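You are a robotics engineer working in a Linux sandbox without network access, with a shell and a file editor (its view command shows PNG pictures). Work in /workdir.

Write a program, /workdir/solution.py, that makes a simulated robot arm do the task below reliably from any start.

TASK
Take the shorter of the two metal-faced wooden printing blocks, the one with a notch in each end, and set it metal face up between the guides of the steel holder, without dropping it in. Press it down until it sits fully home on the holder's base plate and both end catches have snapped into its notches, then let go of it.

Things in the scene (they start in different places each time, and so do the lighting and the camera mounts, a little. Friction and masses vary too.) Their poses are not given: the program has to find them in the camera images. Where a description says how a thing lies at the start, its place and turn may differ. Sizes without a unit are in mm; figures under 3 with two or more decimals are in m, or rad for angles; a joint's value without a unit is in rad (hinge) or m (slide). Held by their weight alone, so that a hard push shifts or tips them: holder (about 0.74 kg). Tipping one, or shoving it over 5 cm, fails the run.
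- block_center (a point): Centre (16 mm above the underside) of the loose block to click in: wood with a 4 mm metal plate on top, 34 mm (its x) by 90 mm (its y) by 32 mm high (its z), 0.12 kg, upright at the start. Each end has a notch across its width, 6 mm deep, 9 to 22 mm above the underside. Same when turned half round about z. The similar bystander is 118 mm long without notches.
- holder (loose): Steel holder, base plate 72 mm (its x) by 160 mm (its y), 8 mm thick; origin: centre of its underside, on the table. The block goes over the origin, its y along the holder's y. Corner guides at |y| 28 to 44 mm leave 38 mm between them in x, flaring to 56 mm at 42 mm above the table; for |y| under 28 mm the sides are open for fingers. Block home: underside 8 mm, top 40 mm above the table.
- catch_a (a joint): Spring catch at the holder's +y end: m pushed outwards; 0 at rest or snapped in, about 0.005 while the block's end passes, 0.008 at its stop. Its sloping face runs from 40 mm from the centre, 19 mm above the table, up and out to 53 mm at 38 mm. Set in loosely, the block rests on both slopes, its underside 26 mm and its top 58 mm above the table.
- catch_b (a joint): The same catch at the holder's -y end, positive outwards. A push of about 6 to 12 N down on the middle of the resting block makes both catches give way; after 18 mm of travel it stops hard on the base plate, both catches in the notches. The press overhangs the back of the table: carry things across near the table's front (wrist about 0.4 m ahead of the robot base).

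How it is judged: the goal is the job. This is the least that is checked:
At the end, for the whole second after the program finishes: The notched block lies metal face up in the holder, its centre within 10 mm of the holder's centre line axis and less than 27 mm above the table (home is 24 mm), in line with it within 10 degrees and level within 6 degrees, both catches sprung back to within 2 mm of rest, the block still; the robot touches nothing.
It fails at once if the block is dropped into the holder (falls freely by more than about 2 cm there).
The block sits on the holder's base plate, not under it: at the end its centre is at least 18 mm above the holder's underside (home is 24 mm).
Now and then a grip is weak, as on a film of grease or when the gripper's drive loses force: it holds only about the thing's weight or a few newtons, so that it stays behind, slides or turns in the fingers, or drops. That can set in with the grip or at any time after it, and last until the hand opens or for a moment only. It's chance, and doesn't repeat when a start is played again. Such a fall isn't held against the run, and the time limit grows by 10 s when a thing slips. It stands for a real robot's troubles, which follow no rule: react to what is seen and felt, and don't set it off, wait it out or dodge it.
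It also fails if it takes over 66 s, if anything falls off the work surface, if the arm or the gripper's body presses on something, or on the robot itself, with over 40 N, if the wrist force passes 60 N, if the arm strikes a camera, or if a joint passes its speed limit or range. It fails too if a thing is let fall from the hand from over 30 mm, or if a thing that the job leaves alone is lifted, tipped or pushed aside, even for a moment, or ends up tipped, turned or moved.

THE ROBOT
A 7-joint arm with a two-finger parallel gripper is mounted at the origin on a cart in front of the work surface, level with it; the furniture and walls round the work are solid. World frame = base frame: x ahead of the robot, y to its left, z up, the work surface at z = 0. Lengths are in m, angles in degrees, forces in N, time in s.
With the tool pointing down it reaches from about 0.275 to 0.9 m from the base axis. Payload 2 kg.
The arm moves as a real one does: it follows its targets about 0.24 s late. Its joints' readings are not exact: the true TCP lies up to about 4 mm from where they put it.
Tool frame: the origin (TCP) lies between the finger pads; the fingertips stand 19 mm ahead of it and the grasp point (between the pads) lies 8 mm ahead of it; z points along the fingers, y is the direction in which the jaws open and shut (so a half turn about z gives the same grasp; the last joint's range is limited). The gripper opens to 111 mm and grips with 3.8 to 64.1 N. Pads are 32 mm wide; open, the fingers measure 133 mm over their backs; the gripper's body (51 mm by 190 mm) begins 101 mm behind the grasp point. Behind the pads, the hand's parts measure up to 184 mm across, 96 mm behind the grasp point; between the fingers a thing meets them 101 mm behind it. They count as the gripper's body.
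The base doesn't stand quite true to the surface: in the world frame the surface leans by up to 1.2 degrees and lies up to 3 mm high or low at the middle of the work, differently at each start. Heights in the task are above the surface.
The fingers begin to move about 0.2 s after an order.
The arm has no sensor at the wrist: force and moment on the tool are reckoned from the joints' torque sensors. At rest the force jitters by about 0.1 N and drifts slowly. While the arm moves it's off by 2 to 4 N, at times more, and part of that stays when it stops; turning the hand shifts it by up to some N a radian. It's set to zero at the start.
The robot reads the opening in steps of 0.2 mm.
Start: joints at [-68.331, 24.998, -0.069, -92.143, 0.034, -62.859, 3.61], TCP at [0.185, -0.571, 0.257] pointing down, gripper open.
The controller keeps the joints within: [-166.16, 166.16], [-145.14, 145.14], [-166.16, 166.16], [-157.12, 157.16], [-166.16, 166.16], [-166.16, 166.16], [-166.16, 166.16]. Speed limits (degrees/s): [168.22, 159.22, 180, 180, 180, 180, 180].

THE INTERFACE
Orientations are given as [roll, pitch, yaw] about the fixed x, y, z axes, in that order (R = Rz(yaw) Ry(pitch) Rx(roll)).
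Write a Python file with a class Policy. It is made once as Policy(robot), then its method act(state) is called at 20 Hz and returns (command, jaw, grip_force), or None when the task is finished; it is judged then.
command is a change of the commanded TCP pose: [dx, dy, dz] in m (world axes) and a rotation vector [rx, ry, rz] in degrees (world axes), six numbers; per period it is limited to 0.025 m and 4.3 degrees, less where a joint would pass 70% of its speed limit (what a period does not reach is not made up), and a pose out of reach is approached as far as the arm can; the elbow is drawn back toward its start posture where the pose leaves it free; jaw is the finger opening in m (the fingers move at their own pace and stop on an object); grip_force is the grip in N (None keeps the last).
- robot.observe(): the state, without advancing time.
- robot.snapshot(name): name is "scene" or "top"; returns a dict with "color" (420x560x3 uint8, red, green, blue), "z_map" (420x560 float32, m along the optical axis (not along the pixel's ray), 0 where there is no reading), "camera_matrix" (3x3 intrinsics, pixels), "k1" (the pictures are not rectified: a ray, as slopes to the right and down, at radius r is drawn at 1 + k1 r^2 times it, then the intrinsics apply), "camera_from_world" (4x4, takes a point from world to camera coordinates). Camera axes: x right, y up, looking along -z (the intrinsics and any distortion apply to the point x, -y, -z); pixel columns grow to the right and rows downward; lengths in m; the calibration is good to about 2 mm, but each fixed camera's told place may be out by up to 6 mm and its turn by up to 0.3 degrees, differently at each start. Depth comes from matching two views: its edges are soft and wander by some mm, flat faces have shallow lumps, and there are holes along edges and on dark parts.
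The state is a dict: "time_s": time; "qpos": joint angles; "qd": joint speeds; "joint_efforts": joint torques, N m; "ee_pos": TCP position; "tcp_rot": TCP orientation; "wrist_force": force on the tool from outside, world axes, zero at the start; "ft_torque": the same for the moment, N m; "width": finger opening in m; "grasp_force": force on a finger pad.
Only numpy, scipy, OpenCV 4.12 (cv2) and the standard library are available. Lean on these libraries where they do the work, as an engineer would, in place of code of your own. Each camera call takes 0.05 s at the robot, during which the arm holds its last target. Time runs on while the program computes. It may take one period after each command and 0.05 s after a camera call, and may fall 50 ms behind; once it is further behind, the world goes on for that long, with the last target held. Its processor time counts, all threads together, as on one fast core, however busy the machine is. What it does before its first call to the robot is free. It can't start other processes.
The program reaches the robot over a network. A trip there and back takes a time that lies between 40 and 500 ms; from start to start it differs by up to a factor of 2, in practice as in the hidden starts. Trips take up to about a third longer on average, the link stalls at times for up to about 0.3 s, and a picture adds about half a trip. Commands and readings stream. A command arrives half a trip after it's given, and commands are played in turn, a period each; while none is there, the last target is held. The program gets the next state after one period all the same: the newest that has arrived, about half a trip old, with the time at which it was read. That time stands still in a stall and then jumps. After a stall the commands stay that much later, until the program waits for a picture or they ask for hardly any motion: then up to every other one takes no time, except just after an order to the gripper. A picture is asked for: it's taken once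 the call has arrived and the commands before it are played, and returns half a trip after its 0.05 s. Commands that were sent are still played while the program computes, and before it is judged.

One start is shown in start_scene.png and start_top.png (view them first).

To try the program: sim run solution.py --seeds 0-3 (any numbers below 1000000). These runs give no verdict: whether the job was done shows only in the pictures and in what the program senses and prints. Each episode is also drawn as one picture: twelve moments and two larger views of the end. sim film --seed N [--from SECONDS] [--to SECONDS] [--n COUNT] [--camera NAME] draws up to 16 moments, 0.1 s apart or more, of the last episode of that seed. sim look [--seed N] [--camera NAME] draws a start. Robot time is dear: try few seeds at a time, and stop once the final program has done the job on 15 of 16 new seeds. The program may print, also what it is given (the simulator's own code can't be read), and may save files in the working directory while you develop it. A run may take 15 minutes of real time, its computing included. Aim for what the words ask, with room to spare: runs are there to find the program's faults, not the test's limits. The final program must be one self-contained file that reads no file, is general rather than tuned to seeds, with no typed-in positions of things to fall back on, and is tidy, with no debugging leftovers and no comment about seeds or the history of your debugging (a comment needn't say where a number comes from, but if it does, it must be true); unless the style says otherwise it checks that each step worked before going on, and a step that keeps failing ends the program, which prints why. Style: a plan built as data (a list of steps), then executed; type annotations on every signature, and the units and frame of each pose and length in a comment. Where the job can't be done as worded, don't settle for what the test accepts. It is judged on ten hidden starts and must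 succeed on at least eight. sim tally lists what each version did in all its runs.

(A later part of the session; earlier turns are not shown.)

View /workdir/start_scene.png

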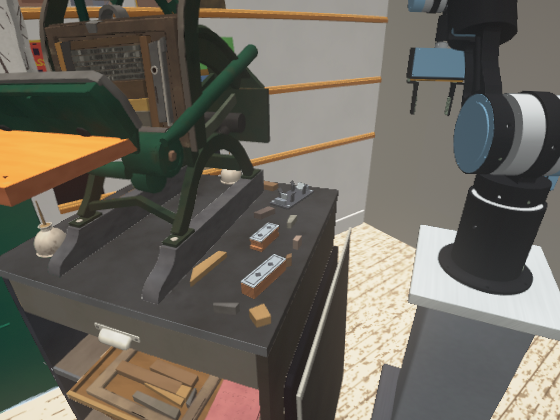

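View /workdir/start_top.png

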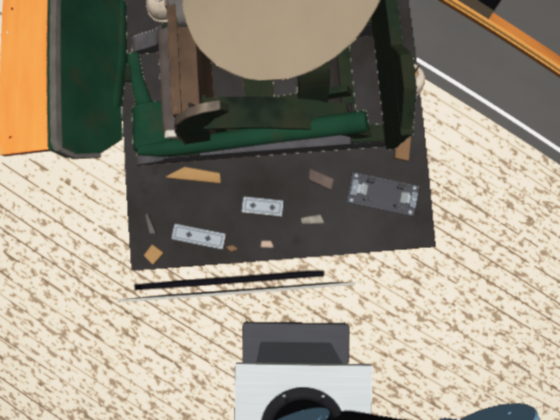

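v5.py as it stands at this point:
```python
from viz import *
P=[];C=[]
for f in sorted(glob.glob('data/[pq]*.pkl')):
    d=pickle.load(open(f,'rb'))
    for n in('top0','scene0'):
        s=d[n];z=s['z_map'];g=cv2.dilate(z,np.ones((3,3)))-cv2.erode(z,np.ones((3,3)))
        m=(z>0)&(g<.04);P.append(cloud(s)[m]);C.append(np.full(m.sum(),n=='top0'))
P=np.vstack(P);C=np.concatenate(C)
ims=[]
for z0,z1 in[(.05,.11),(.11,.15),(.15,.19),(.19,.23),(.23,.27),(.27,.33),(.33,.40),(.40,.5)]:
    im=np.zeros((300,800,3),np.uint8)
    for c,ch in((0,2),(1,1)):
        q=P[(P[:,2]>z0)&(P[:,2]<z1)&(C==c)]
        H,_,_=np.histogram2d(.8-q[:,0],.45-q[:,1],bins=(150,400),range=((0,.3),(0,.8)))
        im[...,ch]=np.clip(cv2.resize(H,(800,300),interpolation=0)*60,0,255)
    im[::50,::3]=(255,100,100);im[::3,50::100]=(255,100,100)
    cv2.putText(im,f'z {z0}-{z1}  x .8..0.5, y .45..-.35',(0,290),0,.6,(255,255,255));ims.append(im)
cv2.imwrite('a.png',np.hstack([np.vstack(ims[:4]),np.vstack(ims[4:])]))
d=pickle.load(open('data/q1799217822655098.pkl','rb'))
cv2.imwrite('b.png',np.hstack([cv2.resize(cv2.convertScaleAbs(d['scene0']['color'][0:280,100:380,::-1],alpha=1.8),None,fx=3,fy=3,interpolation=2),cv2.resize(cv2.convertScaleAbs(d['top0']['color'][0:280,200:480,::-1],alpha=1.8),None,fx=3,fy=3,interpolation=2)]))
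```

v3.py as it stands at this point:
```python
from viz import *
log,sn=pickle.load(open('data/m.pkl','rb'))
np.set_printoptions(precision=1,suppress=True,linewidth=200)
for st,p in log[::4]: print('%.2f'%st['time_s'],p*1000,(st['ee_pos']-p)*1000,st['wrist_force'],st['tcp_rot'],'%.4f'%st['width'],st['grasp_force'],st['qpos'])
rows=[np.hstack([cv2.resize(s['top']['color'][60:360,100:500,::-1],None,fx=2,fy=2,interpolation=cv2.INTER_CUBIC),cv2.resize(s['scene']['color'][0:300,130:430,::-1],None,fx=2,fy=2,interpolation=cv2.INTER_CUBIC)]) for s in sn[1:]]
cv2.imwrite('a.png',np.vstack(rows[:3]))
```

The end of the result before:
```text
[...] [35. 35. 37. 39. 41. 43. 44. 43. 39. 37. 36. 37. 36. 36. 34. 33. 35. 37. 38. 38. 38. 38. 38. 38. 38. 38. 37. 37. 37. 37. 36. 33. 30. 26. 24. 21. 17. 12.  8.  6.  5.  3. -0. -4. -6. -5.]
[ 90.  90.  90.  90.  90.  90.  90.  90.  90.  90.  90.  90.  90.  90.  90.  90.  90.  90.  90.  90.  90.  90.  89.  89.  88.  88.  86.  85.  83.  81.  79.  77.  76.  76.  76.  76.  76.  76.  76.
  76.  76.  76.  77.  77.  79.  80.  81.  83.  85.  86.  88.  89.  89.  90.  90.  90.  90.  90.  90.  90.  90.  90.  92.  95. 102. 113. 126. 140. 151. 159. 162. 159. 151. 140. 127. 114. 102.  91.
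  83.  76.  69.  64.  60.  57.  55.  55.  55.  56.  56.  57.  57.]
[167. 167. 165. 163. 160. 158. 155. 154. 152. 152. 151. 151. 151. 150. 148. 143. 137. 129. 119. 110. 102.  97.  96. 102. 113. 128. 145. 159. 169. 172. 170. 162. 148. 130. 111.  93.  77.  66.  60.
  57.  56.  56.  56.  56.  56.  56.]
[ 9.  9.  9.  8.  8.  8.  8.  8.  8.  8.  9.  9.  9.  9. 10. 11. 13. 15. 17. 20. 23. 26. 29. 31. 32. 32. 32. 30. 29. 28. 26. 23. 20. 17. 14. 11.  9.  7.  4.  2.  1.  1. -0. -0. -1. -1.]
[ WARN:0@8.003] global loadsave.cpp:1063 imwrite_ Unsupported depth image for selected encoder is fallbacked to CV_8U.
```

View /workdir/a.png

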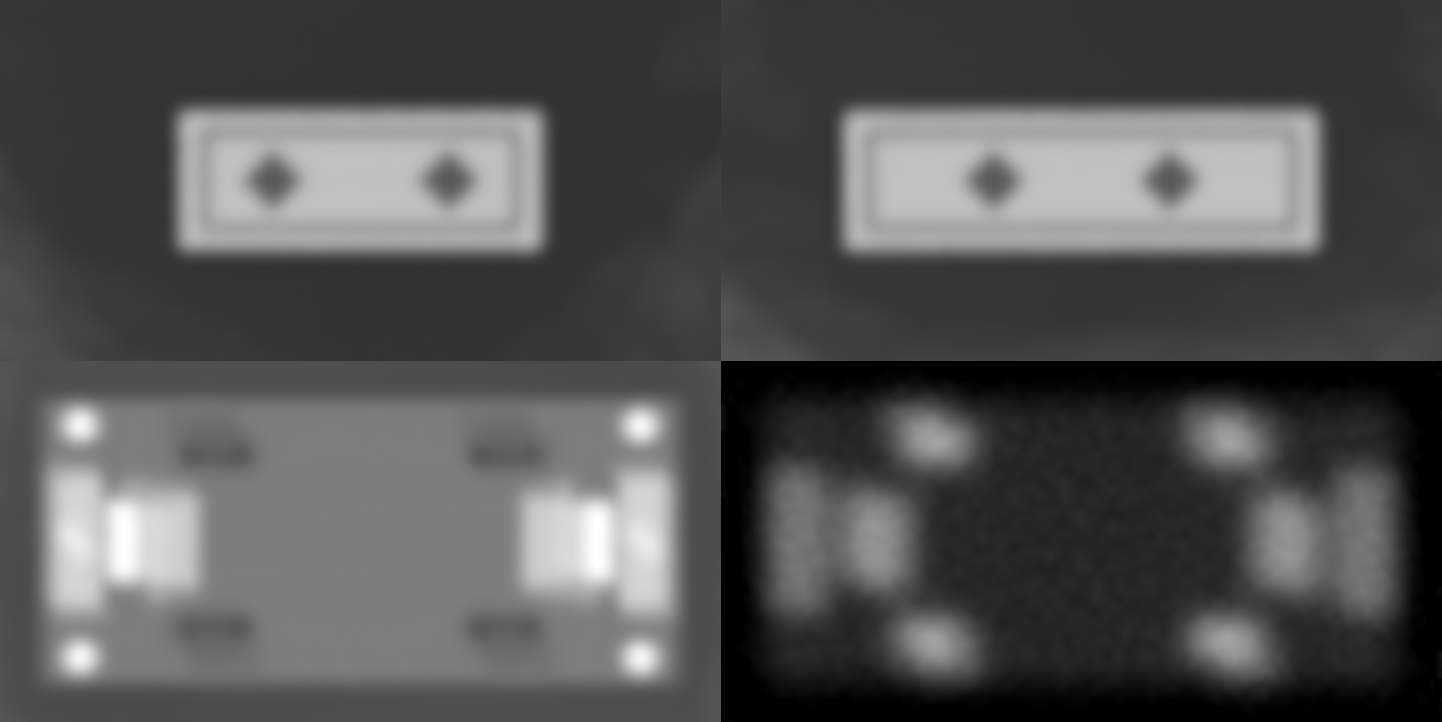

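```bash
cd /workdir; cat > solution.py <<'E'
"""Click the notched printing block into its steel holder.

Each round surveys the table with the top camera, builds a plan (a list of steps) for what it
saw and executes it. The program ends when a survey shows the block home, or when it gives up.

Units: m, s, N and degrees. A pose is a 4x4 matrix, by default in the world frame as the top
camera sees it. The arm's own idea of the world is shifted against that by some mm; the shift is
measured by looking at the hand, and taken off each target just before it is sent.
Object frames: origin in the middle of the underside, y along the length, z up.
"""
from __future__ import annotations

from dataclasses import dataclass
from itertools import product
from typing import Any, Callable, Generator, Iterable

import cv2
import numpy as np
from scipy import ndimage
from scipy.spatial.transform import Rotation

Array = np.ndarray
Pose = np.ndarray  # 4x4, translation in m
Motion = Generator[Array, None, None]  # yields one TCP command per period

PERIOD = 0.05  # s
MAX_ROUNDS = 5

# Block and holder: lengths in m, heights above the table.
BLOCK_WIDTH, BLOCK_LENGTH, BLOCK_HEIGHT = 0.034, 0.090, 0.032
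BYSTANDER_LENGTH = 0.118
HOME_HEIGHT = 0.008  # block's underside on the base plate
REST_HEIGHT = 0.026  # block's underside on the catches' slopes
HOVER_HEIGHT = 0.056  # block's lowest edge in transit, clear of the guides
SCREW_HEIGHT = 0.0095  # the holder's screw heads

# Hand: lengths in m, tool frame.
TIP_Z, GRASP_Z, HAND_TOP_Z, WRIST_Z = 0.019, 0.008, -0.196, -0.335
PAD_HALF_WIDTH, FINGER_THICKNESS = 0.016, 0.011
TIP_HEIGHT = 0.010  # lowest fingertip corner above the gripped block's underside
OPENINGS = (0.056, 0.048, 0.042)  # finger openings round the block, the preferred first
GRIP_FORCE = 45.0  # N

# Arm: lengths in m.
SHOULDER_HEIGHT, UPPER_ARM, FOREARM, SIDE_OFFSET = 0.306, 0.528, 0.422, 0.038
PARK_XY = (0.33, -0.36)  # world; the arm hides none of the table from here
FRONT_X = 0.43  # world; an upright hand passes the press at this distance, however it is turned
TRAVEL_HEIGHT = 0.11  # TCP above the table with the hand empty

# Planning. A lean tips the hand about the jaw axis, which keeps the pads flat on the block.
LEANS = (0, 8, -8, 16, -16, 24, -24, 32, -32)  # degrees
VIEW_LEAN = 20.0  # degrees; shows the held block to the top camera
GOOD_CLEARANCE, MIN_CLEARANCE = 0.025, 0.002  # m between hand and press

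# Motion and forces.
FAST, CARRY, SLOW = 0.22, 0.16, 0.06  # mean speeds, m/s
TURN_RATE = 50.0  # mean, degrees/s
SEAT_FORCE = 22.0  # N, well above what the catches resist with
BUMP_FORCE = 20.0  # N, ends a move that should touch nothing
SEAT_TOLERANCE = 0.005  # m between the expected and the felt hard stop


class StepFailed(Exception):
    """A step did not work; another round may."""


class GiveUp(Exception):
    """The job cannot be continued."""


# ---------------------------------------------------------------- geometry

def shift(x: float = 0.0, y: float = 0.0, z: float = 0.0) -> Pose:
    """Translation, in m."""
    pose = np.eye(4)
    pose[:3, 3] = x, y, z
    return pose


def turn(axes: str, degrees: float | Iterable[float]) -> Pose:
    """Rotation about the given fixed axes."""
    pose = np.eye(4)
    pose[:3, :3] = Rotation.from_euler(axes, degrees, degrees=True).as_matrix()
    return pose


def apply(pose: Pose, points: Array) -> Array:
    """Points (..., 3; m) taken from the pose's frame into its parent frame."""
    return points @ pose[:3, :3].T + pose[:3, 3]


def relative(frame: Pose, pose: Pose) -> Pose:
    """The pose expressed in the given frame."""
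    return np.linalg.inv(frame) @ pose


def difference(start: Pose, end: Pose) -> Array:
    """Translation (m) and rotation vector (degrees) from start to end, world axes."""
    rotation = Rotation.from_matrix(end[:3, :3] @ start[:3, :3].T)
    return np.r_[end[:3, 3] - start[:3, 3], rotation.as_rotvec(degrees=True)]


def advance(pose: Pose, change: Array) -> Pose:
    """The pose after a change as given by difference()."""
    result = shift(*(pose[:3, 3] + change[:3]))
    result[:3, :3] = Rotation.from_rotvec(change[3:], degrees=True).as_matrix() @ pose[:3, :3]
    return result


def heading(pose: Pose) -> float:
    """Direction of the pose's x axis about the vertical, degrees."""
    return float(np.degrees(np.arctan2(pose[1, 0], pose[0, 0])))


def tilt(pose: Pose) -> float:
    """Angle between the pose's z axis and its parent's, degrees."""
    return float(np.degrees(np.arccos(np.clip(pose[2, 2], -1.0, 1.0))))


def fit_plane(points: Array, limits: Iterable[float]) -> Pose:
    """Pose above the origin of the plane through points (n, 3), trimmed at each limit (m)."""
    terms = np.c_[points[:, :2], np.ones(len(points))]
    plane = np.array([0.0, 0.0, np.median(points[:, 2])])
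    for limit in limits:
        near = np.abs(terms @ plane - points[:, 2]) < limit
        plane = np.linalg.lstsq(terms[near], points[near, 2], rcond=None)[0]
    return shift(z=plane[2]) @ turn("xy", np.degrees(np.arctan([plane[1], -plane[0]])))


def grid(half_x: float, half_y: float, pixel: float) -> Array:
    """Centred points (rows along y, columns along x, 3) in the plane z = 0; all in m."""
    nx, ny = round(half_x / pixel), round(half_y / pixel)
    y, x = np.mgrid[-ny:ny + 1, -nx:nx + 1] * pixel
    return np.dstack([x, y, np.zeros_like(x)])


# ---------------------------------------------------------------- vision

class View:
    """One snapshot, with its depth turned into world points (m; NaN without a reading)."""

    def __init__(self, snapshot: dict[str, Any]) -> None:
        self.intrinsics = np.asarray(snapshot["camera_matrix"], float)
        self.k1 = float(snapshot["k1"])
        self.from_world = turn("x", 180) @ snapshot["camera_from_world"]  # OpenCV camera axes
        self.pose = np.linalg.inv(self.from_world)
        self.whiteness = snapshot["color"].min(axis=2).astype(np.float32)
        self.depth = np.where(snapshot["z_map"] > 0, snapshot["z_map"], np.nan)
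        rows, columns = np.indices(self.depth.shape, np.float32)
        pixels = np.dstack([columns, rows])
        slopes = cv2.undistortPoints(pixels.reshape(-1, 1, 2), self.intrinsics,
                                     np.array([self.k1, 0, 0, 0])).reshape(pixels.shape)
        rays = np.dstack([slopes, np.ones_like(rows)])
        self.points = apply(self.pose, rays * self.depth[..., None]).astype(np.float32)

    def sample(self, pose: Pose, points: Array) -> tuple[Array, Array]:
        """Whiteness and 3D reading along the rays to a grid of points; m, in the pose's frame."""
        seen = apply(self.from_world @ pose, points)
        slopes = seen[..., :2] / seen[..., 2:]
        slopes *= 1 + self.k1 * (slopes ** 2).sum(axis=-1, keepdims=True)
        pixels = (slopes @ self.intrinsics[:2, :2].T + self.intrinsics[:2, 2]).astype(np.float32)
        readings = cv2.remap(self.points, pixels, None, cv2.INTER_NEAREST)
        return (cv2.remap(self.whiteness, pixels, None, cv2.INTER_CUBIC),
                apply(np.linalg.inv(pose), readings))

    def solid_points(self) -> Array:
        """World points (n, 3; m), leaving out those that float at depth edges."""
        spread = cv2.morphologyEx(np.nan_to_num(self.depth), cv2.MORPH_GRADIENT, np.ones((3, 3)))
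        return self.points[np.isfinite(self.depth) & (spread < 0.04)]


@dataclass(frozen=True)
class Face:
    """A flat pattern, mirrored about its x and y axes."""
    half: tuple[float, float]  # half size in x and y, m
    paint: Callable[[Array, Array], tuple[Array, Array]]  # |x|, |y| in mm -> shade, is it known


def block_face(length: float) -> Face:
    """Metal face of a block of this length (m): white, with a border line and two diamonds."""
    end = length * 500  # mm

    def paint(x: Array, y: Array) -> tuple[Array, Array]:
        outside = np.maximum(x - 17, y - end)
        shade = np.select([outside > 0, np.abs(outside + 5.5) < 1.25, x + np.abs(y - 22) < 7],
                          [0.1, 0.7, 0.25], 1.0)
        return shade, (outside < 4) & ((x > 13) | (y < end - 2))  # catches may adjoin the ends
    return Face((BLOCK_WIDTH / 2, length / 2), paint)


def paint_holder(x: Array, y: Array) -> tuple[Array, Array]:
    """The base plate's rim and its four screws; the raised parts are left out."""
    outside = np.maximum(x - 36, y - 80)
    shade = np.select([outside > 0, np.hypot(x - 29, y - 70) < 4.5], [0.0, 1.0], 0.2)
    return shade, (outside < 5) & (((x > 22) & (y > 58)) | ((x > 28) & (y < 20)))


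def paint_hand(x: Array, y: Array) -> tuple[Array, Array]:
    """The white top of the gripper's body, beside the wrist."""
    outside = np.maximum(x - 24.5, y - 90.5)
    return np.where(outside > 0, 0.0, 1.0), (outside < 4) & (y > 30)


BLOCK_FACE, BYSTANDER_FACE = block_face(BLOCK_LENGTH), block_face(BYSTANDER_LENGTH)
HOLDER_FACE, HAND_FACE = Face((0.036, 0.080), paint_holder), Face((0.0245, 0.0905), paint_hand)


def match(view: View, face: Face, guess: Pose, reach: tuple[float, float], turns: Array,
          pixel: float, avoid: Pose | None = None) -> tuple[Pose, float]:
    """Best pose of the face in the guess's plane, and its correlation.

    Searches +-reach (m) along the guess's x and y and the given turns (degrees) about its z, at
    pixel m per pixel. A small search leaves out what is hidden; a wide one keeps to places at
    about the plane's height and away from the pose to avoid.
    """
    sin, cos = np.abs(np.sin(np.radians(turns))), np.abs(np.cos(np.radians(turns)))
    half_x, half_y = np.array(face.half) + 0.005
    cells = grid((half_x * cos + half_y * sin).max(), (half_x * sin + half_y * cos).max(), pixel)
    places = grid(*reach, pixel)
    image, readings = view.sample(guess, grid(*(cells[-1, -1] + places[-1, -1])[:2], pixel))
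    heights = readings[..., 2]

    def middle(array: Array, like: Array) -> Array:
        top, left = (np.subtract(array.shape, like.shape[:2])) // 2
        return array[top:top + like.shape[0], left:left + like.shape[1]]

    visible, allowed = np.ones(cells.shape[:2], bool), np.ones(places.shape[:2], bool)
    if max(reach) < 0.03:
        visible = middle(ndimage.distance_transform_edt(~(heights > 0.04)) * pixel > 0.008, cells)
    else:
        allowed = ~(np.abs(middle(heights, places)) > 0.045)
    if avoid is not None:
        allowed &= np.linalg.norm(places - relative(guess, avoid)[:3, 3], axis=2) > 0.03

    best = guess, -1.0
    for angle in turns:
        local = np.abs(apply(turn("z", -angle), cells)) * 1000
        shade, known = face.paint(local[..., 0], local[..., 1])
        if (known & visible).sum() < 0.2 * known.sum():
            continue
        template = cv2.GaussianBlur(shade.astype(np.float32), (0, 0), 0.0015 / pixel)
        scores = cv2.matchTemplate(image, template, cv2.TM_CCOEFF_NORMED,
                                   mask=(known & visible).astype(np.uint8))
        scores = np.where(allowed & (scores <= 1), scores, -1)
        peak = np.unravel_index(scores.argmax(), scores.shape)
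        if scores[peak] > best[1]:
            best = guess @ shift(*places[peak]) @ turn("z", angle), float(scores[peak])
    return best


def search(view: View, face: Face, area: Pose, reach: tuple[float, float],
           avoid: Pose | None = None) -> Pose:
    """Rough pose of a face lying anywhere within +-reach (m) in the plane of the area."""
    return match(view, face, area, reach, np.arange(0, 180, 6), 0.002, avoid)[0]


def refine(view: View, face: Face, guess: Pose) -> tuple[Pose, float]:
    """Exact pose in the guess's plane, and the correlation, of a face within a few mm of it."""
    guess, _ = match(view, face, guess, (0.006, 0.006), np.arange(-6, 7, 1.5), 0.001)
    return match(view, face, guess, (0.0018, 0.0018), np.arange(-1.2, 1.3, 0.4), 0.0003)


def face_plane(view: View, face: Face, pose: Pose) -> Pose:
    """The plane that the depth shows inside the face's outline, in the face's own frame."""
    _, readings = view.sample(pose, grid(face.half[0] - 0.006, face.half[1] - 0.008, 0.002))
    clear = ndimage.binary_erosion(~(readings[..., 2] > 0.04), iterations=4, border_value=1)
    points = readings[clear & (np.abs(readings[..., 2]) < 0.04)]
    if len(points) < 60:
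        raise StepFailed("no surface is seen where one was expected")
    return fit_plane(points, (0.025, 0.010))


def locate(view: View, face: Face, guess: Pose) -> tuple[Pose, float]:
    """Pose and correlation of a face within 2 cm of the guess, its height taken from the depth."""
    pose, _ = match(view, face, guess, (0.02, 0.02), np.arange(-4, 5, 4), 0.001)
    ray = relative(pose, view.pose)[:3, 3]
    rise = face_plane(view, face, pose)[2, 3]
    return refine(view, face, pose @ shift(*(ray * rise / ray[2])))


@dataclass(frozen=True)
class Site:
    """What stays put during the job; world frame, m."""
    table: Pose  # on the surface, in the middle of the work, z along its normal
    reach: tuple[float, float]  # half size of the work area along the table's x and y
    obstacles: Array  # (n, 3) points on the press and the furniture
    bystander: Pose  # of its metal face
    camera: Array  # position of the top camera

    def height(self, pose: Pose) -> float:
        """Height (m) of the pose's origin above the table."""
        return float(relative(self.table, pose)[2, 3])

    def upright(self, x: float, y: float, height: float, yaw: float) -> Pose:
        """Tool pose square to the table over world (x, y), height (m) above it; yaw in degrees."""
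        u, v, _ = relative(self.table, shift(x, y, self.table[2, 3]))[:3, 3]
        return self.table @ shift(u, v, height) @ turn("xz", (180, yaw))


def find_site(top: View, side: View) -> Site:
    """Table, obstacles and bystander, from views taken while the arm is out of the way."""
    points = top.solid_points()
    level = points[(np.abs(points[:, 2]) < 0.025) & (points[:, 0] > 0.275)]
    if len(level) < 2000:
        raise GiveUp("the table is not seen")
    low, high = np.percentile(level[:, :2], (0.5, 99.5), axis=0)
    table = fit_plane(level, (0.015, 0.008, 0.006, 0.006)) @ shift(*(low + high) / 2)
    reach = tuple((high - low) / 2)

    points = np.vstack([points, side.solid_points()])
    points = points[np.all((points > (FRONT_X, -0.6, 0.08)) & (points < (0.75, 0.6, 0.6)), axis=1)]
    _, first = np.unique(np.floor(points / 0.006) @ (1e6, 1e3, 1), return_index=True)

    rough = search(top, BYSTANDER_FACE, table @ shift(z=BLOCK_HEIGHT), reach)
    return Site(table, reach, points[first], rough, top.pose[:3, 3])


def find_holder(view: View, site: Site) -> Pose:
    """World pose of the holder."""
    rough = search(view, HOLDER_FACE, site.table @ shift(z=SCREW_HEIGHT), site.reach)
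    screws, score = refine(view, HOLDER_FACE, rough)
    if score < 0.7:
        raise StepFailed(f"the holder is not seen (best match {score:.2f})")
    return screws @ shift(z=-SCREW_HEIGHT)


def find_block(view: View, site: Site) -> Pose:
    """World pose of the notched block, which has to lie metal face up."""
    rough = search(view, BLOCK_FACE, site.table @ shift(z=BLOCK_HEIGHT), site.reach, site.bystander)
    face, score = locate(view, BLOCK_FACE, rough)
    slope = face_plane(view, BLOCK_FACE, face)
    if tilt(slope) > 7:
        face, score = refine(view, BLOCK_FACE, face @ slope)
    if score < 0.75:
        raise StepFailed(f"the block's metal face is not seen (best match {score:.2f})")
    block = face @ shift(z=-BLOCK_HEIGHT)
    if abs(site.height(block)) < 0.005:  # on the table, whose height is known better than its own
        face, _ = refine(view, BLOCK_FACE, face @ shift(z=-site.height(block)))
    return face @ shift(z=-BLOCK_HEIGHT)


def free_opening(view: View, block: Pose) -> float:
    """Widest of the openings (m) at which the fingers come down beside the block on nothing."""
    points = apply(np.linalg.inv(block), view.solid_points())
    beside = (np.abs(points[:, 1]) < PAD_HALF_WIDTH + 0.008) & (points[:, 2] > TIP_HEIGHT + 0.002)
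    across = np.abs(points[beside & (points[:, 2] < 0.1), 0])
    across = across[across > BLOCK_WIDTH / 2 + 0.008]  # beyond the block's own soft edge
    for opening in OPENINGS:
        if (across < opening / 2 + FINGER_THICKNESS + 0.003).sum() < 8:
            return opening
    raise StepFailed("there is no room for the fingers beside the block")


# ---------------------------------------------------------------- steps

@dataclass(frozen=True)
class Move:
    """Go straight to a tool pose (world) at a mean speed (m/s); if exact, wait until there."""
    name: str
    tool: Pose
    speed: float
    exact: bool = False


@dataclass(frozen=True)
class Press:
    """Push down until the block stops hard, which should be at this tool pose (world)."""
    name: str
    tool: Pose


@dataclass(frozen=True)
class Jaws:
    """Move the fingers to an opening (m), to grip the block or with nothing to stay in them."""
    name: str
    opening: float
    grip: bool = False


@dataclass(frozen=True)
class SightHand:
    """Measure where the camera sees the hand."""
    name: str


@dataclass(frozen=True)
class SightBlock:
    """Check and measure the held block; grip is the planned tool pose in the block's frame."""
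    name: str
    grip: Pose


Step = Move | Press | Jaws | SightHand | SightBlock


@dataclass(frozen=True)
class Plan:
    """The steps of one round, and those that put the block back should it shift in the hand."""
    steps: list[Step]
    put_back: list[Step]


# ---------------------------------------------------------------- planning

def arm_posture(tool: Pose) -> tuple[Array, Pose]:
    """Rough angles of joints 5 to 7 (degrees) and the wrist's world pose, with the elbow up."""
    wrist = apply(tool, np.array([0.0, 0.0, WRIST_Z]))
    out = np.sqrt(max(wrist[0] ** 2 + wrist[1] ** 2 - SIDE_OFFSET ** 2, 0.0))
    up = wrist[2] - SHOULDER_HEIGHT
    span = np.hypot(out, up)
    bend = np.arccos(np.clip((span ** 2 + FOREARM ** 2 - UPPER_ARM ** 2) / (2 * span * FOREARM), -1, 1))
    swing = np.arctan2(wrist[1], wrist[0]) + np.arctan2(SIDE_OFFSET, out)
    forearm = turn("yz", np.degrees([np.arctan2(out, up) + bend, swing]))
    hand = relative(forearm, tool @ turn("z", 180))
    joints = Rotation.from_matrix(hand[:3, :3]).as_euler("ZYZ", degrees=True)
    return joints, shift(*wrist) @ forearm @ turn("z", joints[0])


def clearance(site: Site, tool: Pose) -> float:
    """Distance (m) of hand and wrist from the obstacles; -1 if the wrist cannot take the pose."""
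    (roll, bend, spin), wrist = arm_posture(tool)
    if abs(roll) > 75 or bend < 6 or abs(spin) > 155:
        return -1.0
    points = site.obstacles[np.abs(site.obstacles[:, :2] - tool[:2, 3]).max(axis=1) < 0.3]
    in_tool, in_wrist = apply(np.linalg.inv(tool), points), apply(np.linalg.inv(wrist), points)
    beyond = (
        np.abs(in_tool - (0, 0, -0.142)) - (0.0255, 0.095, 0.054),  # gripper's body
        np.abs(in_tool - (0, 0, -0.250)) - (0.022, 0.022, 0.054),  # neck
        np.c_[np.hypot(in_wrist[:, 0], in_wrist[:, 2]) - 0.035,
              np.abs(in_wrist[:, 1] - 0.047) - 0.067],  # wrist motor
    )
    return min(np.linalg.norm(np.maximum(part, 0), axis=1).min(initial=1.0) for part in beyond)


def path_clearance(site: Site, poses: list[Pose]) -> float:
    """Least clearance (m) along straight moves through the tool poses; at most GOOD_CLEARANCE."""
    least = GOOD_CLEARANCE
    for start, end in zip(poses, poses[1:]):
        change = difference(start, end)
        count = 2 + int(max(np.linalg.norm(change[:3]) / 0.03, np.linalg.norm(change[3:]) / 12))
        for share in np.linspace(1, 0, count):
            least = min(least, clearance(site, advance(start, change * share)))
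            if least < MIN_CLEARANCE:
                return least
    return least


def clearest(site: Site, start: Pose, plans: Iterable[Plan]) -> Plan:
    """The first plan with good clearance from the tool pose start on, else the one with most."""
    best, most = None, MIN_CLEARANCE
    for plan in plans:
        poses = [start] + [step.tool for step in plan.steps if isinstance(step, (Move, Press))]
        if min(clearance(site, pose) for pose in poses) <= most:
            continue
        room = path_clearance(site, poses)
        if room > most:
            best, most = plan, room
        if most >= GOOD_CLEARANCE:
            break
    if best is None:
        raise GiveUp("the hand cannot get there without touching the press")
    return best


def leaning(lean: float) -> Pose:
    """Tool orientation in a block's frame: jaws across it, leaning (degrees) towards its +y."""
    return turn("x", -lean) @ turn("xz", (180, 90))


def grip_pose(lean: float) -> Pose:
    """Tool pose in the frame of the gripped block."""
    angle = np.radians(abs(lean))
    height = TIP_HEIGHT + (TIP_Z - GRASP_Z) * np.cos(angle) + PAD_HALF_WIDTH * np.sin(angle)
    return shift(z=height) @ leaning(lean) @ shift(z=-GRASP_Z)


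def push_pose(lean: float) -> Pose:
    """Tool pose in the block's frame, with the shut fingers' lowest edge on the face's middle."""
    return shift(z=BLOCK_HEIGHT) @ leaning(lean) @ shift(-np.sign(lean) * PAD_HALF_WIDTH, 0, -TIP_Z)


def no_further(pose: Pose, x: float) -> Pose:
    """The pose, drawn back towards the robot to world x (m) if it lies beyond."""
    return shift(x=min(0.0, x - pose[0, 3])) @ pose


def transfer_plan(site: Site, block: Pose, holder: Pose, lean: float, lane: float,
                  opening: float) -> Plan:
    """Carry the block, at world x (m) up to lane, to the holder and press it home."""
    def carried(place: Pose, hand_lean: float) -> Pose:
        """Tool pose at a lean (degrees) that holds the block over a place (world)."""
        dip = BLOCK_LENGTH / 2 * abs(np.sin(np.radians(hand_lean - lean)))
        height = max(HOVER_HEIGHT, site.height(place) + 0.02) + dip
        level = site.upright(*place[:2, 3], height, heading(place)) @ turn("x", 180)
        return level @ shift(z=grip[2, 3]) @ leaning(hand_lean)

    grip = grip_pose(lean)
    pick, above = block @ grip, shift(z=max(0.036, HOVER_HEIGHT - site.height(block))) @ block @ grip
    look = site.upright(min(block[0, 3], lane), block[1, 3], TRAVEL_HEIGHT, heading(pick))
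    lifted, arrived = (no_further(carried(place, 0), lane) for place in (block, holder))
    away = -np.sign(apply(np.linalg.inv(holder), site.camera)[1])
    shown = no_further(carried(holder, away * max(VIEW_LEAN, away * lean)), lane)
    hover = holder @ shift(z=HOVER_HEIGHT) @ grip
    return Plan(steps=[
        Jaws("open the hand", opening),
        Move("go to the front", site.upright(FRONT_X, PARK_XY[1] / 2, TRAVEL_HEIGHT + 0.02,
                                             (heading(look) - 90) / 2), FAST),
        Move("go before the block", look, FAST, exact=True),
        SightHand("sight the hand"),
        Move("go over the block", above, CARRY, exact=True),
        Move("reach down", pick, SLOW, exact=True),
        Jaws("grip the block", 0.0, grip=True),
        Move("lift", above, SLOW),
        Move("draw back from the press", lifted, CARRY),
        Move("carry across", arrived, CARRY),
        Move("show the block", shown, CARRY, exact=True),
        SightBlock("sight the block", grip),
        Move("line up", no_further(hover, lane), CARRY),
        Move("go over the holder", hover, CARRY, exact=True),
        Move("lower between the guides", holder @ shift(z=REST_HEIGHT + 0.006) @ grip, SLOW, exact=True),
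        Press("press the block home", holder @ shift(z=HOME_HEIGHT) @ grip),
        Jaws("let go", OPENINGS[0]),
    ], put_back=[
        Move("straighten the hand", shift(z=0.015) @ arrived, CARRY),
        Move("carry back", shift(z=0.015) @ lifted, CARRY),
        Move("go over the block's place", shift(z=0.015) @ above, CARRY, exact=True),
        Press("set the block down", pick),
    ])


def plan_transfer(site: Site, start: Pose, block: Pose, holder: Pose, opening: float) -> Plan:
    """The transfer with the least lean and the least turning that keeps clear of the press."""
    half_turns = (np.eye(4), turn("z", 180))
    ends = sorted(((block @ a, holder @ b) for a, b in product(half_turns, repeat=2)),
                  key=lambda pair: np.linalg.norm(difference(start, pair[0] @ leaning(0))[3:]) / 2
                  + np.linalg.norm(difference(*pair)[3:]))
    return clearest(site, start, (transfer_plan(site, *pair, lean, lane, opening)
                                  for lean, pair, lane in product(LEANS, ends, (0.48, 0.455, FRONT_X))))


def push_plan(site: Site, holder: Pose, lean: float) -> Plan:
    """Press a block that lies loose in the holder home with the shut fingers."""
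    def over(height: float) -> Pose:
        """Tool pose on a block whose underside is at this height (m) in the holder."""
        return holder @ shift(z=height) @ push_pose(lean)

    hover = over(REST_HEIGHT + 0.014)
    return Plan(steps=[
        Jaws("shut the hand", 0.0),
        Move("go before the holder", shift(z=0.02) @ no_further(hover, FRONT_X), FAST),
        Move("go over the block", hover, CARRY, exact=True),
        Press("push the block home", over(HOME_HEIGHT)),
    ], put_back=[])


def plan_push(site: Site, start: Pose, holder: Pose) -> Plan:
    """The push with the least lean and the least turning that keeps clear of the press."""
    frames = sorted((holder @ turn("z", angle) for angle in (0, 90, 180, 270)),
                    key=lambda frame: np.linalg.norm(difference(start, frame @ leaning(0))[3:]))
    return clearest(site, start, (push_plan(site, frame, lean) for lean, frame in product(LEANS, frames)))


def withdrawal(site: Site, tool: Pose) -> list[Step]:
    """Take the empty hand from a tool pose (world) up, away from the press and out of view."""
    corners = apply(relative(site.table, tool), np.array([[side * PAD_HALF_WIDTH, 0, TIP_Z]
                                                          for side in (-1, 1)]))
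    raised = shift(z=max(0.0, HOVER_HEIGHT + TIP_HEIGHT - corners[:, 2].min())) @ tool
    front = no_further(raised, FRONT_X + 0.03)
    return [
        Move("rise", raised, SLOW, exact=True),
        Move("draw back from the press", front, FAST),
        Move("park", site.upright(*PARK_XY, TRAVEL_HEIGHT, np.clip(heading(tool), -150, 90)),
             FAST, exact=True),
    ]


# ---------------------------------------------------------------- execution

class Policy:
    """Runs the job as a generator that is advanced by one command per period."""

    def __init__(self, robot: Any) -> None:
        self.robot = robot
        self.state: dict[str, Any] = robot.observe()
        self.target = self.arm_pose()  # commanded tool pose, in the arm's world
        self.hand_offset = np.zeros(3)  # m, world: the hand as seen, less as the arm reports it
        self.block_offset = np.zeros(3)  # m, world: the held block as seen, less as planned
        self.jaw = float(self.state["width"])  # commanded opening, m
        self.holding = False
        self.seated = False  # the last press ended on a hard stop at the expected height
        self.job = self.run()

    def act(self, state: dict[str, Any]) -> tuple[Array, float, float] | None:
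        self.state = state
        command = next(self.job, None)
        return None if command is None else (command, self.jaw, GRIP_FORCE)

    def run(self) -> Motion:
        try:
            site = find_site(self.look("top"), self.look("scene"))
            for _ in range(MAX_ROUNDS):
                try:
                    plan = self.survey(site)
                except StepFailed as failure:
                    print(f"survey failed: {failure}")
                    continue
                if plan is None:
                    print("done: the block is home in the holder")
                    return
                yield from self.attempt(site, plan)
            raise GiveUp(f"the block is not seen home after {MAX_ROUNDS} rounds")
        except (GiveUp, StepFailed) as reason:
            print(f"stopped: {reason}")

    def survey(self, site: Site) -> Plan | None:
        """The plan for what the top camera shows; None if the job is done."""
        view = self.look("top")
        holder, block = find_holder(view, site), find_block(view, site)
        inside = relative(holder, block)
        across, along, height = inside[:3, 3]
        in_line = abs(inside[1, 1]) > np.cos(np.radians(20)) and abs(inside[0, 1]) < 0.15
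        if not (in_line and abs(across) < 0.006 and abs(along) < 0.012 and height < REST_HEIGHT + 0.008):
            return plan_transfer(site, self.tool_pose(), block, holder, free_opening(view, block))
        if self.seated and height < HOME_HEIGHT + 0.005 and abs(along) < 0.003:
            return None
        return plan_push(site, self.tool_pose(), holder)

    def attempt(self, site: Site, plan: Plan) -> Motion:
        """Execute a plan as far as it works, and leave the hand empty and out of view."""
        self.seated = False
        try:
            yield from self.execute(plan.steps)
        except StepFailed as failure:
            print(failure)
            yield from self.wait(0.4)
            self.block_offset = np.zeros(3)
            if self.holding and site.height(self.tool_pose()) > REST_HEIGHT + BLOCK_HEIGHT + 0.01:
                try:
                    yield from self.execute(plan.put_back)
                except StepFailed as failure:
                    print(failure)
                self.seated = False
            if self.holding:
                yield from self.execute([Jaws("let go", OPENINGS[0])])
        self.block_offset = np.zeros(3)
        yield from self.execute(withdrawal(site, self.tool_pose()))

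    def execute(self, steps: list[Step]) -> Motion:
        actions = {Move: self.move, Press: self.press, Jaws: self.jaws,
                   SightHand: self.sight_hand, SightBlock: self.sight_block}
        for step in steps:
            try:
                yield from actions[type(step)](step)
            except StepFailed as failure:
                raise StepFailed(f"'{step.name}' failed: {failure}") from None

    def look(self, camera: str) -> View:
        return View(self.robot.snapshot(camera))

    def arm_pose(self) -> Pose:
        """Tool pose as the arm reports it."""
        return shift(*self.state["ee_pos"]) @ turn("xyz", self.state["tcp_rot"])

    def tool_pose(self) -> Pose:
        """Tool pose in the world as seen, in the terms of the plan."""
        return shift(*(self.hand_offset + self.block_offset)) @ self.arm_pose()

    def for_arm(self, tool: Pose) -> Pose:
        """A planned tool pose in the arm's world."""
        return shift(*-(self.hand_offset + self.block_offset)) @ tool

    def send(self, change: Array) -> Motion:
        """Give one command (m and degrees, world axes), then check that a held block is still there."""
        self.target = advance(self.target, change)
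        yield change
        if self.holding and self.state["width"] < BLOCK_WIDTH - 0.006:
            self.holding = False
            raise StepFailed("the block slipped out of the fingers")

    def wait(self, seconds: float) -> Motion:
        for _ in range(round(seconds / PERIOD)):
            yield np.zeros(6)

    def glide(self, goal: Pose, speed: float) -> Motion:
        """Ease the target to a pose in the arm's world; back off if the hand meets something."""
        change = difference(self.target, goal)
        distance, angle = np.linalg.norm(change[:3]), np.linalg.norm(change[3:])
        seconds = max(distance / speed, angle / TURN_RATE, np.sqrt(distance / 0.12), np.sqrt(angle / 50))
        time = np.linspace(0, 1, int(seconds / PERIOD) + 2)
        force = np.array(self.state["wrist_force"])
        for share in np.diff(time ** 2 * (3 - 2 * time)):
            yield from self.send(change * share)
            if np.linalg.norm(self.state["wrist_force"] - force) > BUMP_FORCE:
                yield from self.ease_off()
                raise StepFailed("the hand met something")

    def ease_off(self) -> Motion:
        """Bring the target back to where the hand is, which takes the load off a contact."""
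        change = difference(self.target, self.arm_pose())
        for _ in range(4):
            yield from self.send(change / 4)

    def move(self, step: Move) -> Motion:
        goal = self.for_arm(step.tool)
        yield from self.glide(goal, step.speed)
        if not step.exact:
            return
        for _ in range(2):
            for _ in range(round(1.5 / PERIOD)):
                yield from self.send(np.zeros(6))
                error = difference(self.arm_pose(), goal)
                if np.linalg.norm(error[:3]) < 0.0012 and np.linalg.norm(error[3:]) < 0.4:
                    return
            if np.linalg.norm(error[:3]) < 0.003 and np.linalg.norm(error[3:]) < 1.0:
                return
            self.target = self.arm_pose()  # the controller has dropped part of the move
            yield from self.glide(goal, SLOW)
        raise StepFailed("the arm does not get there")

    def press(self, step: Press) -> Motion:
        goal = self.for_arm(step.tool)
        way = difference(self.target, goal)[:3]
        way /= np.linalg.norm(way)
        readings = []
        for _ in range(4):
            yield from self.send(np.zeros(6))
            readings.append(self.state["wrist_force"])
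        idle = np.mean(readings, axis=0)
        for _ in range(round(12 / PERIOD)):
            force = (idle - self.state["wrist_force"]) @ way
            left = (goal[:3, 3] - self.state["ee_pos"]) @ way
            if force > SEAT_FORCE or left < -SEAT_TOLERANCE:
                break
            speed = np.interp(left, (0.004, 0.012), (0.004, 0.012))  # m/s
            yield from self.send(np.r_[way * speed * PERIOD, 0, 0, 0])
        yield from self.wait(0.3)
        left = (goal[:3, 3] - self.state["ee_pos"]) @ way
        yield from self.ease_off()
        if force <= SEAT_FORCE:
            raise StepFailed("no hard stop was felt")
        if abs(left) > SEAT_TOLERANCE:
            raise StepFailed(f"stopped {left * 1000:.0f} mm short")
        self.seated = True

    def jaws(self, step: Jaws) -> Motion:
        self.jaw, self.holding = step.opening, False
        expected, tolerance = (BLOCK_WIDTH, 0.003) if step.grip else (step.opening, 0.002)
        steady = 0
        for _ in range(round(2.0 / PERIOD)):
            yield from self.wait(PERIOD)
            steady = steady + 1 if abs(self.state["width"] - expected) < tolerance else 0
            if steady >= (6 if step.grip else 1):
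                self.holding = step.grip
                return
        width = self.state["width"]
        if step.grip:
            self.jaw = OPENINGS[0]
            yield from self.wait(0.6)
        raise StepFailed(f"the fingers stopped at {width * 1000:.0f} mm")

    def sight_hand(self, step: SightHand) -> Motion:
        view = self.look("top")
        yield from self.wait(PERIOD)
        reported = self.arm_pose() @ shift(z=HAND_TOP_Z) @ turn("x", 180)
        seen, score = locate(view, HAND_FACE, reported)
        if score < 0.7:
            raise StepFailed(f"the hand is not seen (best match {score:.2f})")
        self.hand_offset = seen[:3, 3] - reported[:3, 3]

    def sight_block(self, step: SightBlock) -> Motion:
        view = self.look("top")
        yield from self.send(np.zeros(6))
        planned = self.tool_pose() @ np.linalg.inv(step.grip) @ shift(z=BLOCK_HEIGHT)
        seen, score = locate(view, BLOCK_FACE, planned)
        _, along, rise = relative(planned, seen)[:3, 3]
        slope = face_plane(view, BLOCK_FACE, seen)
        pitch = np.degrees(np.arcsin(slope[2, 1]))
        if score < 0.7 or abs(along) > 0.007 or abs(rise) > 0.010 or abs(pitch) > 8:
            raise StepFailed(f"the block has shifted in the hand (match {score:.2f}, {along * 1000:.0f} mm "
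                             f"along, {rise * 1000:.0f} mm up, {pitch:.0f} degrees)")
        self.block_offset = seen[:3, 3] - planned[:3, 3]
E
cat > off.py <<'E'
import pickle,glob,time,numpy as np,solution as S
np.set_printoptions(precision=3,suppress=True,linewidth=200)
m0=S.match;sc=[]
def m(*a,**k):
    r=m0(*a,**k);sc.append(round(r[1],2));return r
S.match=m
out=[]
for f in sorted(glob.glob('data/[pq]*.pkl')):
    d=pickle.load(open(f,'rb'));sc.clear();t=time.process_time()
    v=S.View(d['top0']);site=S.find_site(v,S.View(d['scene0']))
    h=S.find_holder(v,site);b=S.find_block(v,site);o=S.free_opening(v,b);t1=time.process_time()
    st=S.shift(*d['state']['ee_pos'])@S.turn('xyz',d['state']['tcp_rot'])
    out.append((site,st,b,h))
    try:
        p=S.plan_transfer(site,st,b,h,o);t2=time.process_time()
        ps=[s.tool for s in p.steps if hasattr(s,'tool')];g=[s.grip for s in p.steps if isinstance(s,S.SightBlock)][0]
        r='lean %.0f clr %.3f upright %.3f lane %.3f t %.1f'%(np.degrees(np.arcsin(-g[1,2])),S.path_clearance(site,ps),max(S.clearance(site,h@S.turn('z',a)@S.shift(z=.056)@S.grip_pose(0)) for a in(0,180)),ps[7][0,3],t2-t1)
    except S.GiveUp as e:r=str(e)
    print(f[-9:-4],'H',h[:2,3],'%4.0f'%((S.heading(h)+90)%180-90),'B',b[:2,3],'%4.0f'%S.heading(b),o,'%.1f'%S.tilt(S.face_plane(v,S.BLOCK_FACE,b@S.shift(z=.032))),'%.1f'%(1e3*S.face_plane(v,S.BLOCK_FACE,b@S.shift(z=.032))[2,3]),[sc[i] for i in(0,1,3,4,7)],'%.1f'%(t1-t),r)
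pickle.dump(out,open('data/sites.bin','wb'))
log,sn=pickle.load(open('data/m.pkl','rb'))
for s in sn[1:]:
    rep=S.shift(*s['state']['ee_pos'])@S.turn('xyz',s['state']['tcp_rot'])@S.shift(z=S.HAND_TOP_Z)@S.turn('x',180)
    try: p,c=S.locate(S.View(s['top']),S.HAND_FACE,rep);print(S.difference(rep,p)*[1e3,1e3,1e3,1,1,1],c)
    except Exception as e: print(e)
E
OMP_NUM_THREADS=1 OPENBLAS_NUM_THREADS=1 python3 off.py
```

```text
39987 H [ 0.488 -0.127]   21 B [0.498 0.135]   77 0.056 0.5 -0.7 [0.97, 0.74, 0.97, 0.95, 0.98] 3.9 lean 0 clr 0.025 upright 0.041 lane 0.480 t 0.2
40086 H [ 0.466 -0.166]    4 B [0.537 0.097]   41 0.056 2.9 -1.6 [0.97, 0.81, 0.98, 0.96, 0.98] 5.0 lean 32 clr 0.025 upright 0.060 lane 0.464 t 3.4
40274 H [ 0.522 -0.154]  -19 B [0.488 0.215]  156 0.056 5.1 -0.1 [0.96, 0.95, 0.99, 0.97, 0.99] 5.4 lean 8 clr 0.025 upright 0.008 lane 0.455 t 1.0
40416 H [ 0.543 -0.173]  -22 B [0.447 0.135]   46 0.056 3.6 -0.1 [0.96, 0.88, 0.98, 0.95, 0.98] 6.2 lean 8 clr 0.025 upright 0.004 lane 0.480 t 0.7
46862 H [ 0.497 -0.168]  -10 B [0.496 0.07 ]   44 0.056 5.4 0.3 [0.97, 0.84, 0.99, 0.92, 0.98] 5.6 lean 0 clr 0.025 upright 0.025 lane 0.480 t 0.2
47155 H [ 0.523 -0.144]  -12 B [0.465 0.328]   75 0.056 3.3 -0.0 [0.91, 0.95, 0.99, 0.93, 0.98] 5.0 lean -24 clr 0.025 upright 0.001 lane 0.480 t 3.6
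47218 H [ 0.565 -0.194]   -6 B [0.478 0.034]    1 0.056 2.0 -0.6 [0.97, 0.96, 0.99, 0.96, 0.98] 5.7 lean -16 clr 0.025 upright 0.012 lane 0.480 t 2.0
47660 H [ 0.499 -0.153]  -20 B [0.475 0.235]  161 0.056 3.7 -0.4 [0.91, 0.89, 0.99, 0.95, 0.99] 6.1 lean 8 clr 0.025 upright 0.020 lane 0.455 t 1.0
51783 H [ 0.508 -0.153]   12 B [0.502 0.05 ]  129 0.056 4.4 -3.3 [0.89, 0.97, 0.99, 0.93, 0.98] 6.2 lean -16 clr 0.025 upright 0.014 lane 0.480 t 3.1
90945 H [ 0.53  -0.198]   13 B [0.513 0.123]   57 0.056 6.0 -1.3 [0.96, 0.91, 0.99, 0.91, 0.98] 5.8 lean -16 clr 0.025 upright 0.000 lane 0.480 t 3.6
45322 H [ 0.522 -0.17 ]  -16 B [0.461 0.208]  116 0.056 2.6 -0.9 [0.94, 0.83, 0.97, 0.91, 0.98] 5.8 lean 8 clr 0.025 upright 0.014 lane 0.480 t 0.8
82655 H [ 0.484 -0.171]  -21 B [0.435 0.053]  159 0.056 2.9 -1.1 [0.97, 0.74, 0.99, 0.92, 0.98] 5.7 lean 0 clr 0.025 upright 0.040 lane 0.480 t 0.1
12753 H [ 0.498 -0.134]  -15 B [0.48  0.249]  157 0.056 5.0 -0.9 [0.91, 0.7, 0.99, 0.95, 0.98] 5.7 lean 8 clr 0.025 upright 0.023 lane 0.455 t 2.3
55098 H [ 0.569 -0.147]  -11 B [0.47  0.219]    7 0.056 3.6 -0.9 [0.96, 0.93, 0.99, 0.95, 0.98] 4.9 lean -32 clr 0.025 upright 0.000 lane 0.455 t 4.2
60279 H [ 0.497 -0.195]   17 B [0.47  0.011]   13 0.056 5.7 -0.8 [0.9, 0.92, 0.99, 0.94, 0.98] 5.8 lean 0 clr 0.025 upright 0.033 lane 0.480 t 0.1
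43672 H [ 0.535 -0.159]  -21 B [0.461 0.028]   14 0.056 4.1 0.0 [0.95, 0.68, 0.99, 0.93, 0.98] 5.3 lean 16 clr 0.025 upright 0.002 lane 0.480 t 1.7
22526 H [ 0.474 -0.128]   -7 B [0.447 0.215]   67 0.056 5.5 -1.0 [0.95, 0.92, 0.99, 0.96, 0.98] 5.2 lean 0 clr 0.025 upright 0.050 lane 0.475 t 0.2
77035 H [ 0.527 -0.171]  -19 B [0.512 0.054]  145 0.056 0.7 -1.1 [0.9, 0.89, 0.98, 0.94, 0.98] 5.0 lean 8 clr 0.025 upright 0.019 lane 0.480 t 0.8
86678 H [ 0.473 -0.16 ]   -6 B [0.456 0.02 ]  156 0.056 2.9 -0.1 [0.95, 0.97, 0.98, 0.97, 0.98] 5.1 lean 0 clr 0.025 upright 0.046 lane 0.472 t 0.1
71872 H [ 0.522 -0.142]  -20 B [0.517 0.041]  101 0.056 0.4 -0.2 [0.95, 0.81, 0.99, 0.94, 0.98] 5.0 lean -8 clr 0.018 upright 0.003 lane 0.480 t 2.7
17563 H [ 0.492 -0.183]    1 B [0.521 0.017]  136 0.056 2.6 -0.9 [0.96, 0.9, 0.98, 0.94, 0.99] 5.5 lean 8 clr 0.025 upright 0.028 lane 0.480 t 0.7
34662 H [ 0.505 -0.178]    7 B [0.47  0.014]  129 0.056 3.7 -1.8 [0.92, 0.93, 0.98, 0.92, 0.98] 6.5 lean 16 clr 0.025 upright 0.016 lane 0.480 t 1.2
63679 H [ 0.533 -0.156]  -19 B [0.472 0.062]  158 0.056 5.5 0.6 [0.9, 0.94, 0.97, 0.94, 0.99] 4.9 lean 16 clr 0.025 upright 0.004 lane 0.480 t 1.6
07345 H [ 0.549 -0.189]  -18 B [0.496 0.226]  168 0.056 3.0 -1.5 [0.95, 0.95, 0.99, 0.98, 0.98] 6.1 lean -16 clr 0.017 upright 0.011 lane 0.455 t 4.8
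68645 H [ 0.528 -0.192]    0 B [0.46  0.238]  125 0.056 1.6 -1.9 [0.93, 0.95, 0.99, 0.96, 0.98] 5.2 lean -8 clr 0.020 upright 0.013 lane 0.480 t 2.9
68491 H [ 0.468 -0.194]    9 B [ 0.499 -0.017]  165 0.056 0.2 -0.0 [0.92, 0.77, 0.97, 0.9, 0.98] 5.0 lean 24 clr 0.023 upright 0.056 lane 0.455 t 4.4
75773 H [ 0.519 -0.182]   -6 B [0.477 0.23 ]   18 0.056 1.0 -1.4 [0.96, 0.97, 0.99, 0.98, 0.99] 5.1 lean -8 clr 0.025 upright 0.006 lane 0.455 t 2.4
80910 H [ 0.528 -0.184]   -8 B [0.453 0.247]  163 0.056 6.5 0.2 [0.96, 0.84, 0.99, 0.95, 0.99] 5.0 lean 8 clr 0.025 upright 0.011 lane 0.480 t 0.7
no surface is seen where one was expected
[ 1.298 -0.002  0.101  0.     0.     0.   ] 0.9298683404922485
[ 2.924  0.919 -1.359  0.001 -0.    -0.8  ] 0.9816475510597229
[ 2.622  1.199 -1.259  0.001 -0.    -0.8  ] 0.9817237854003906
```

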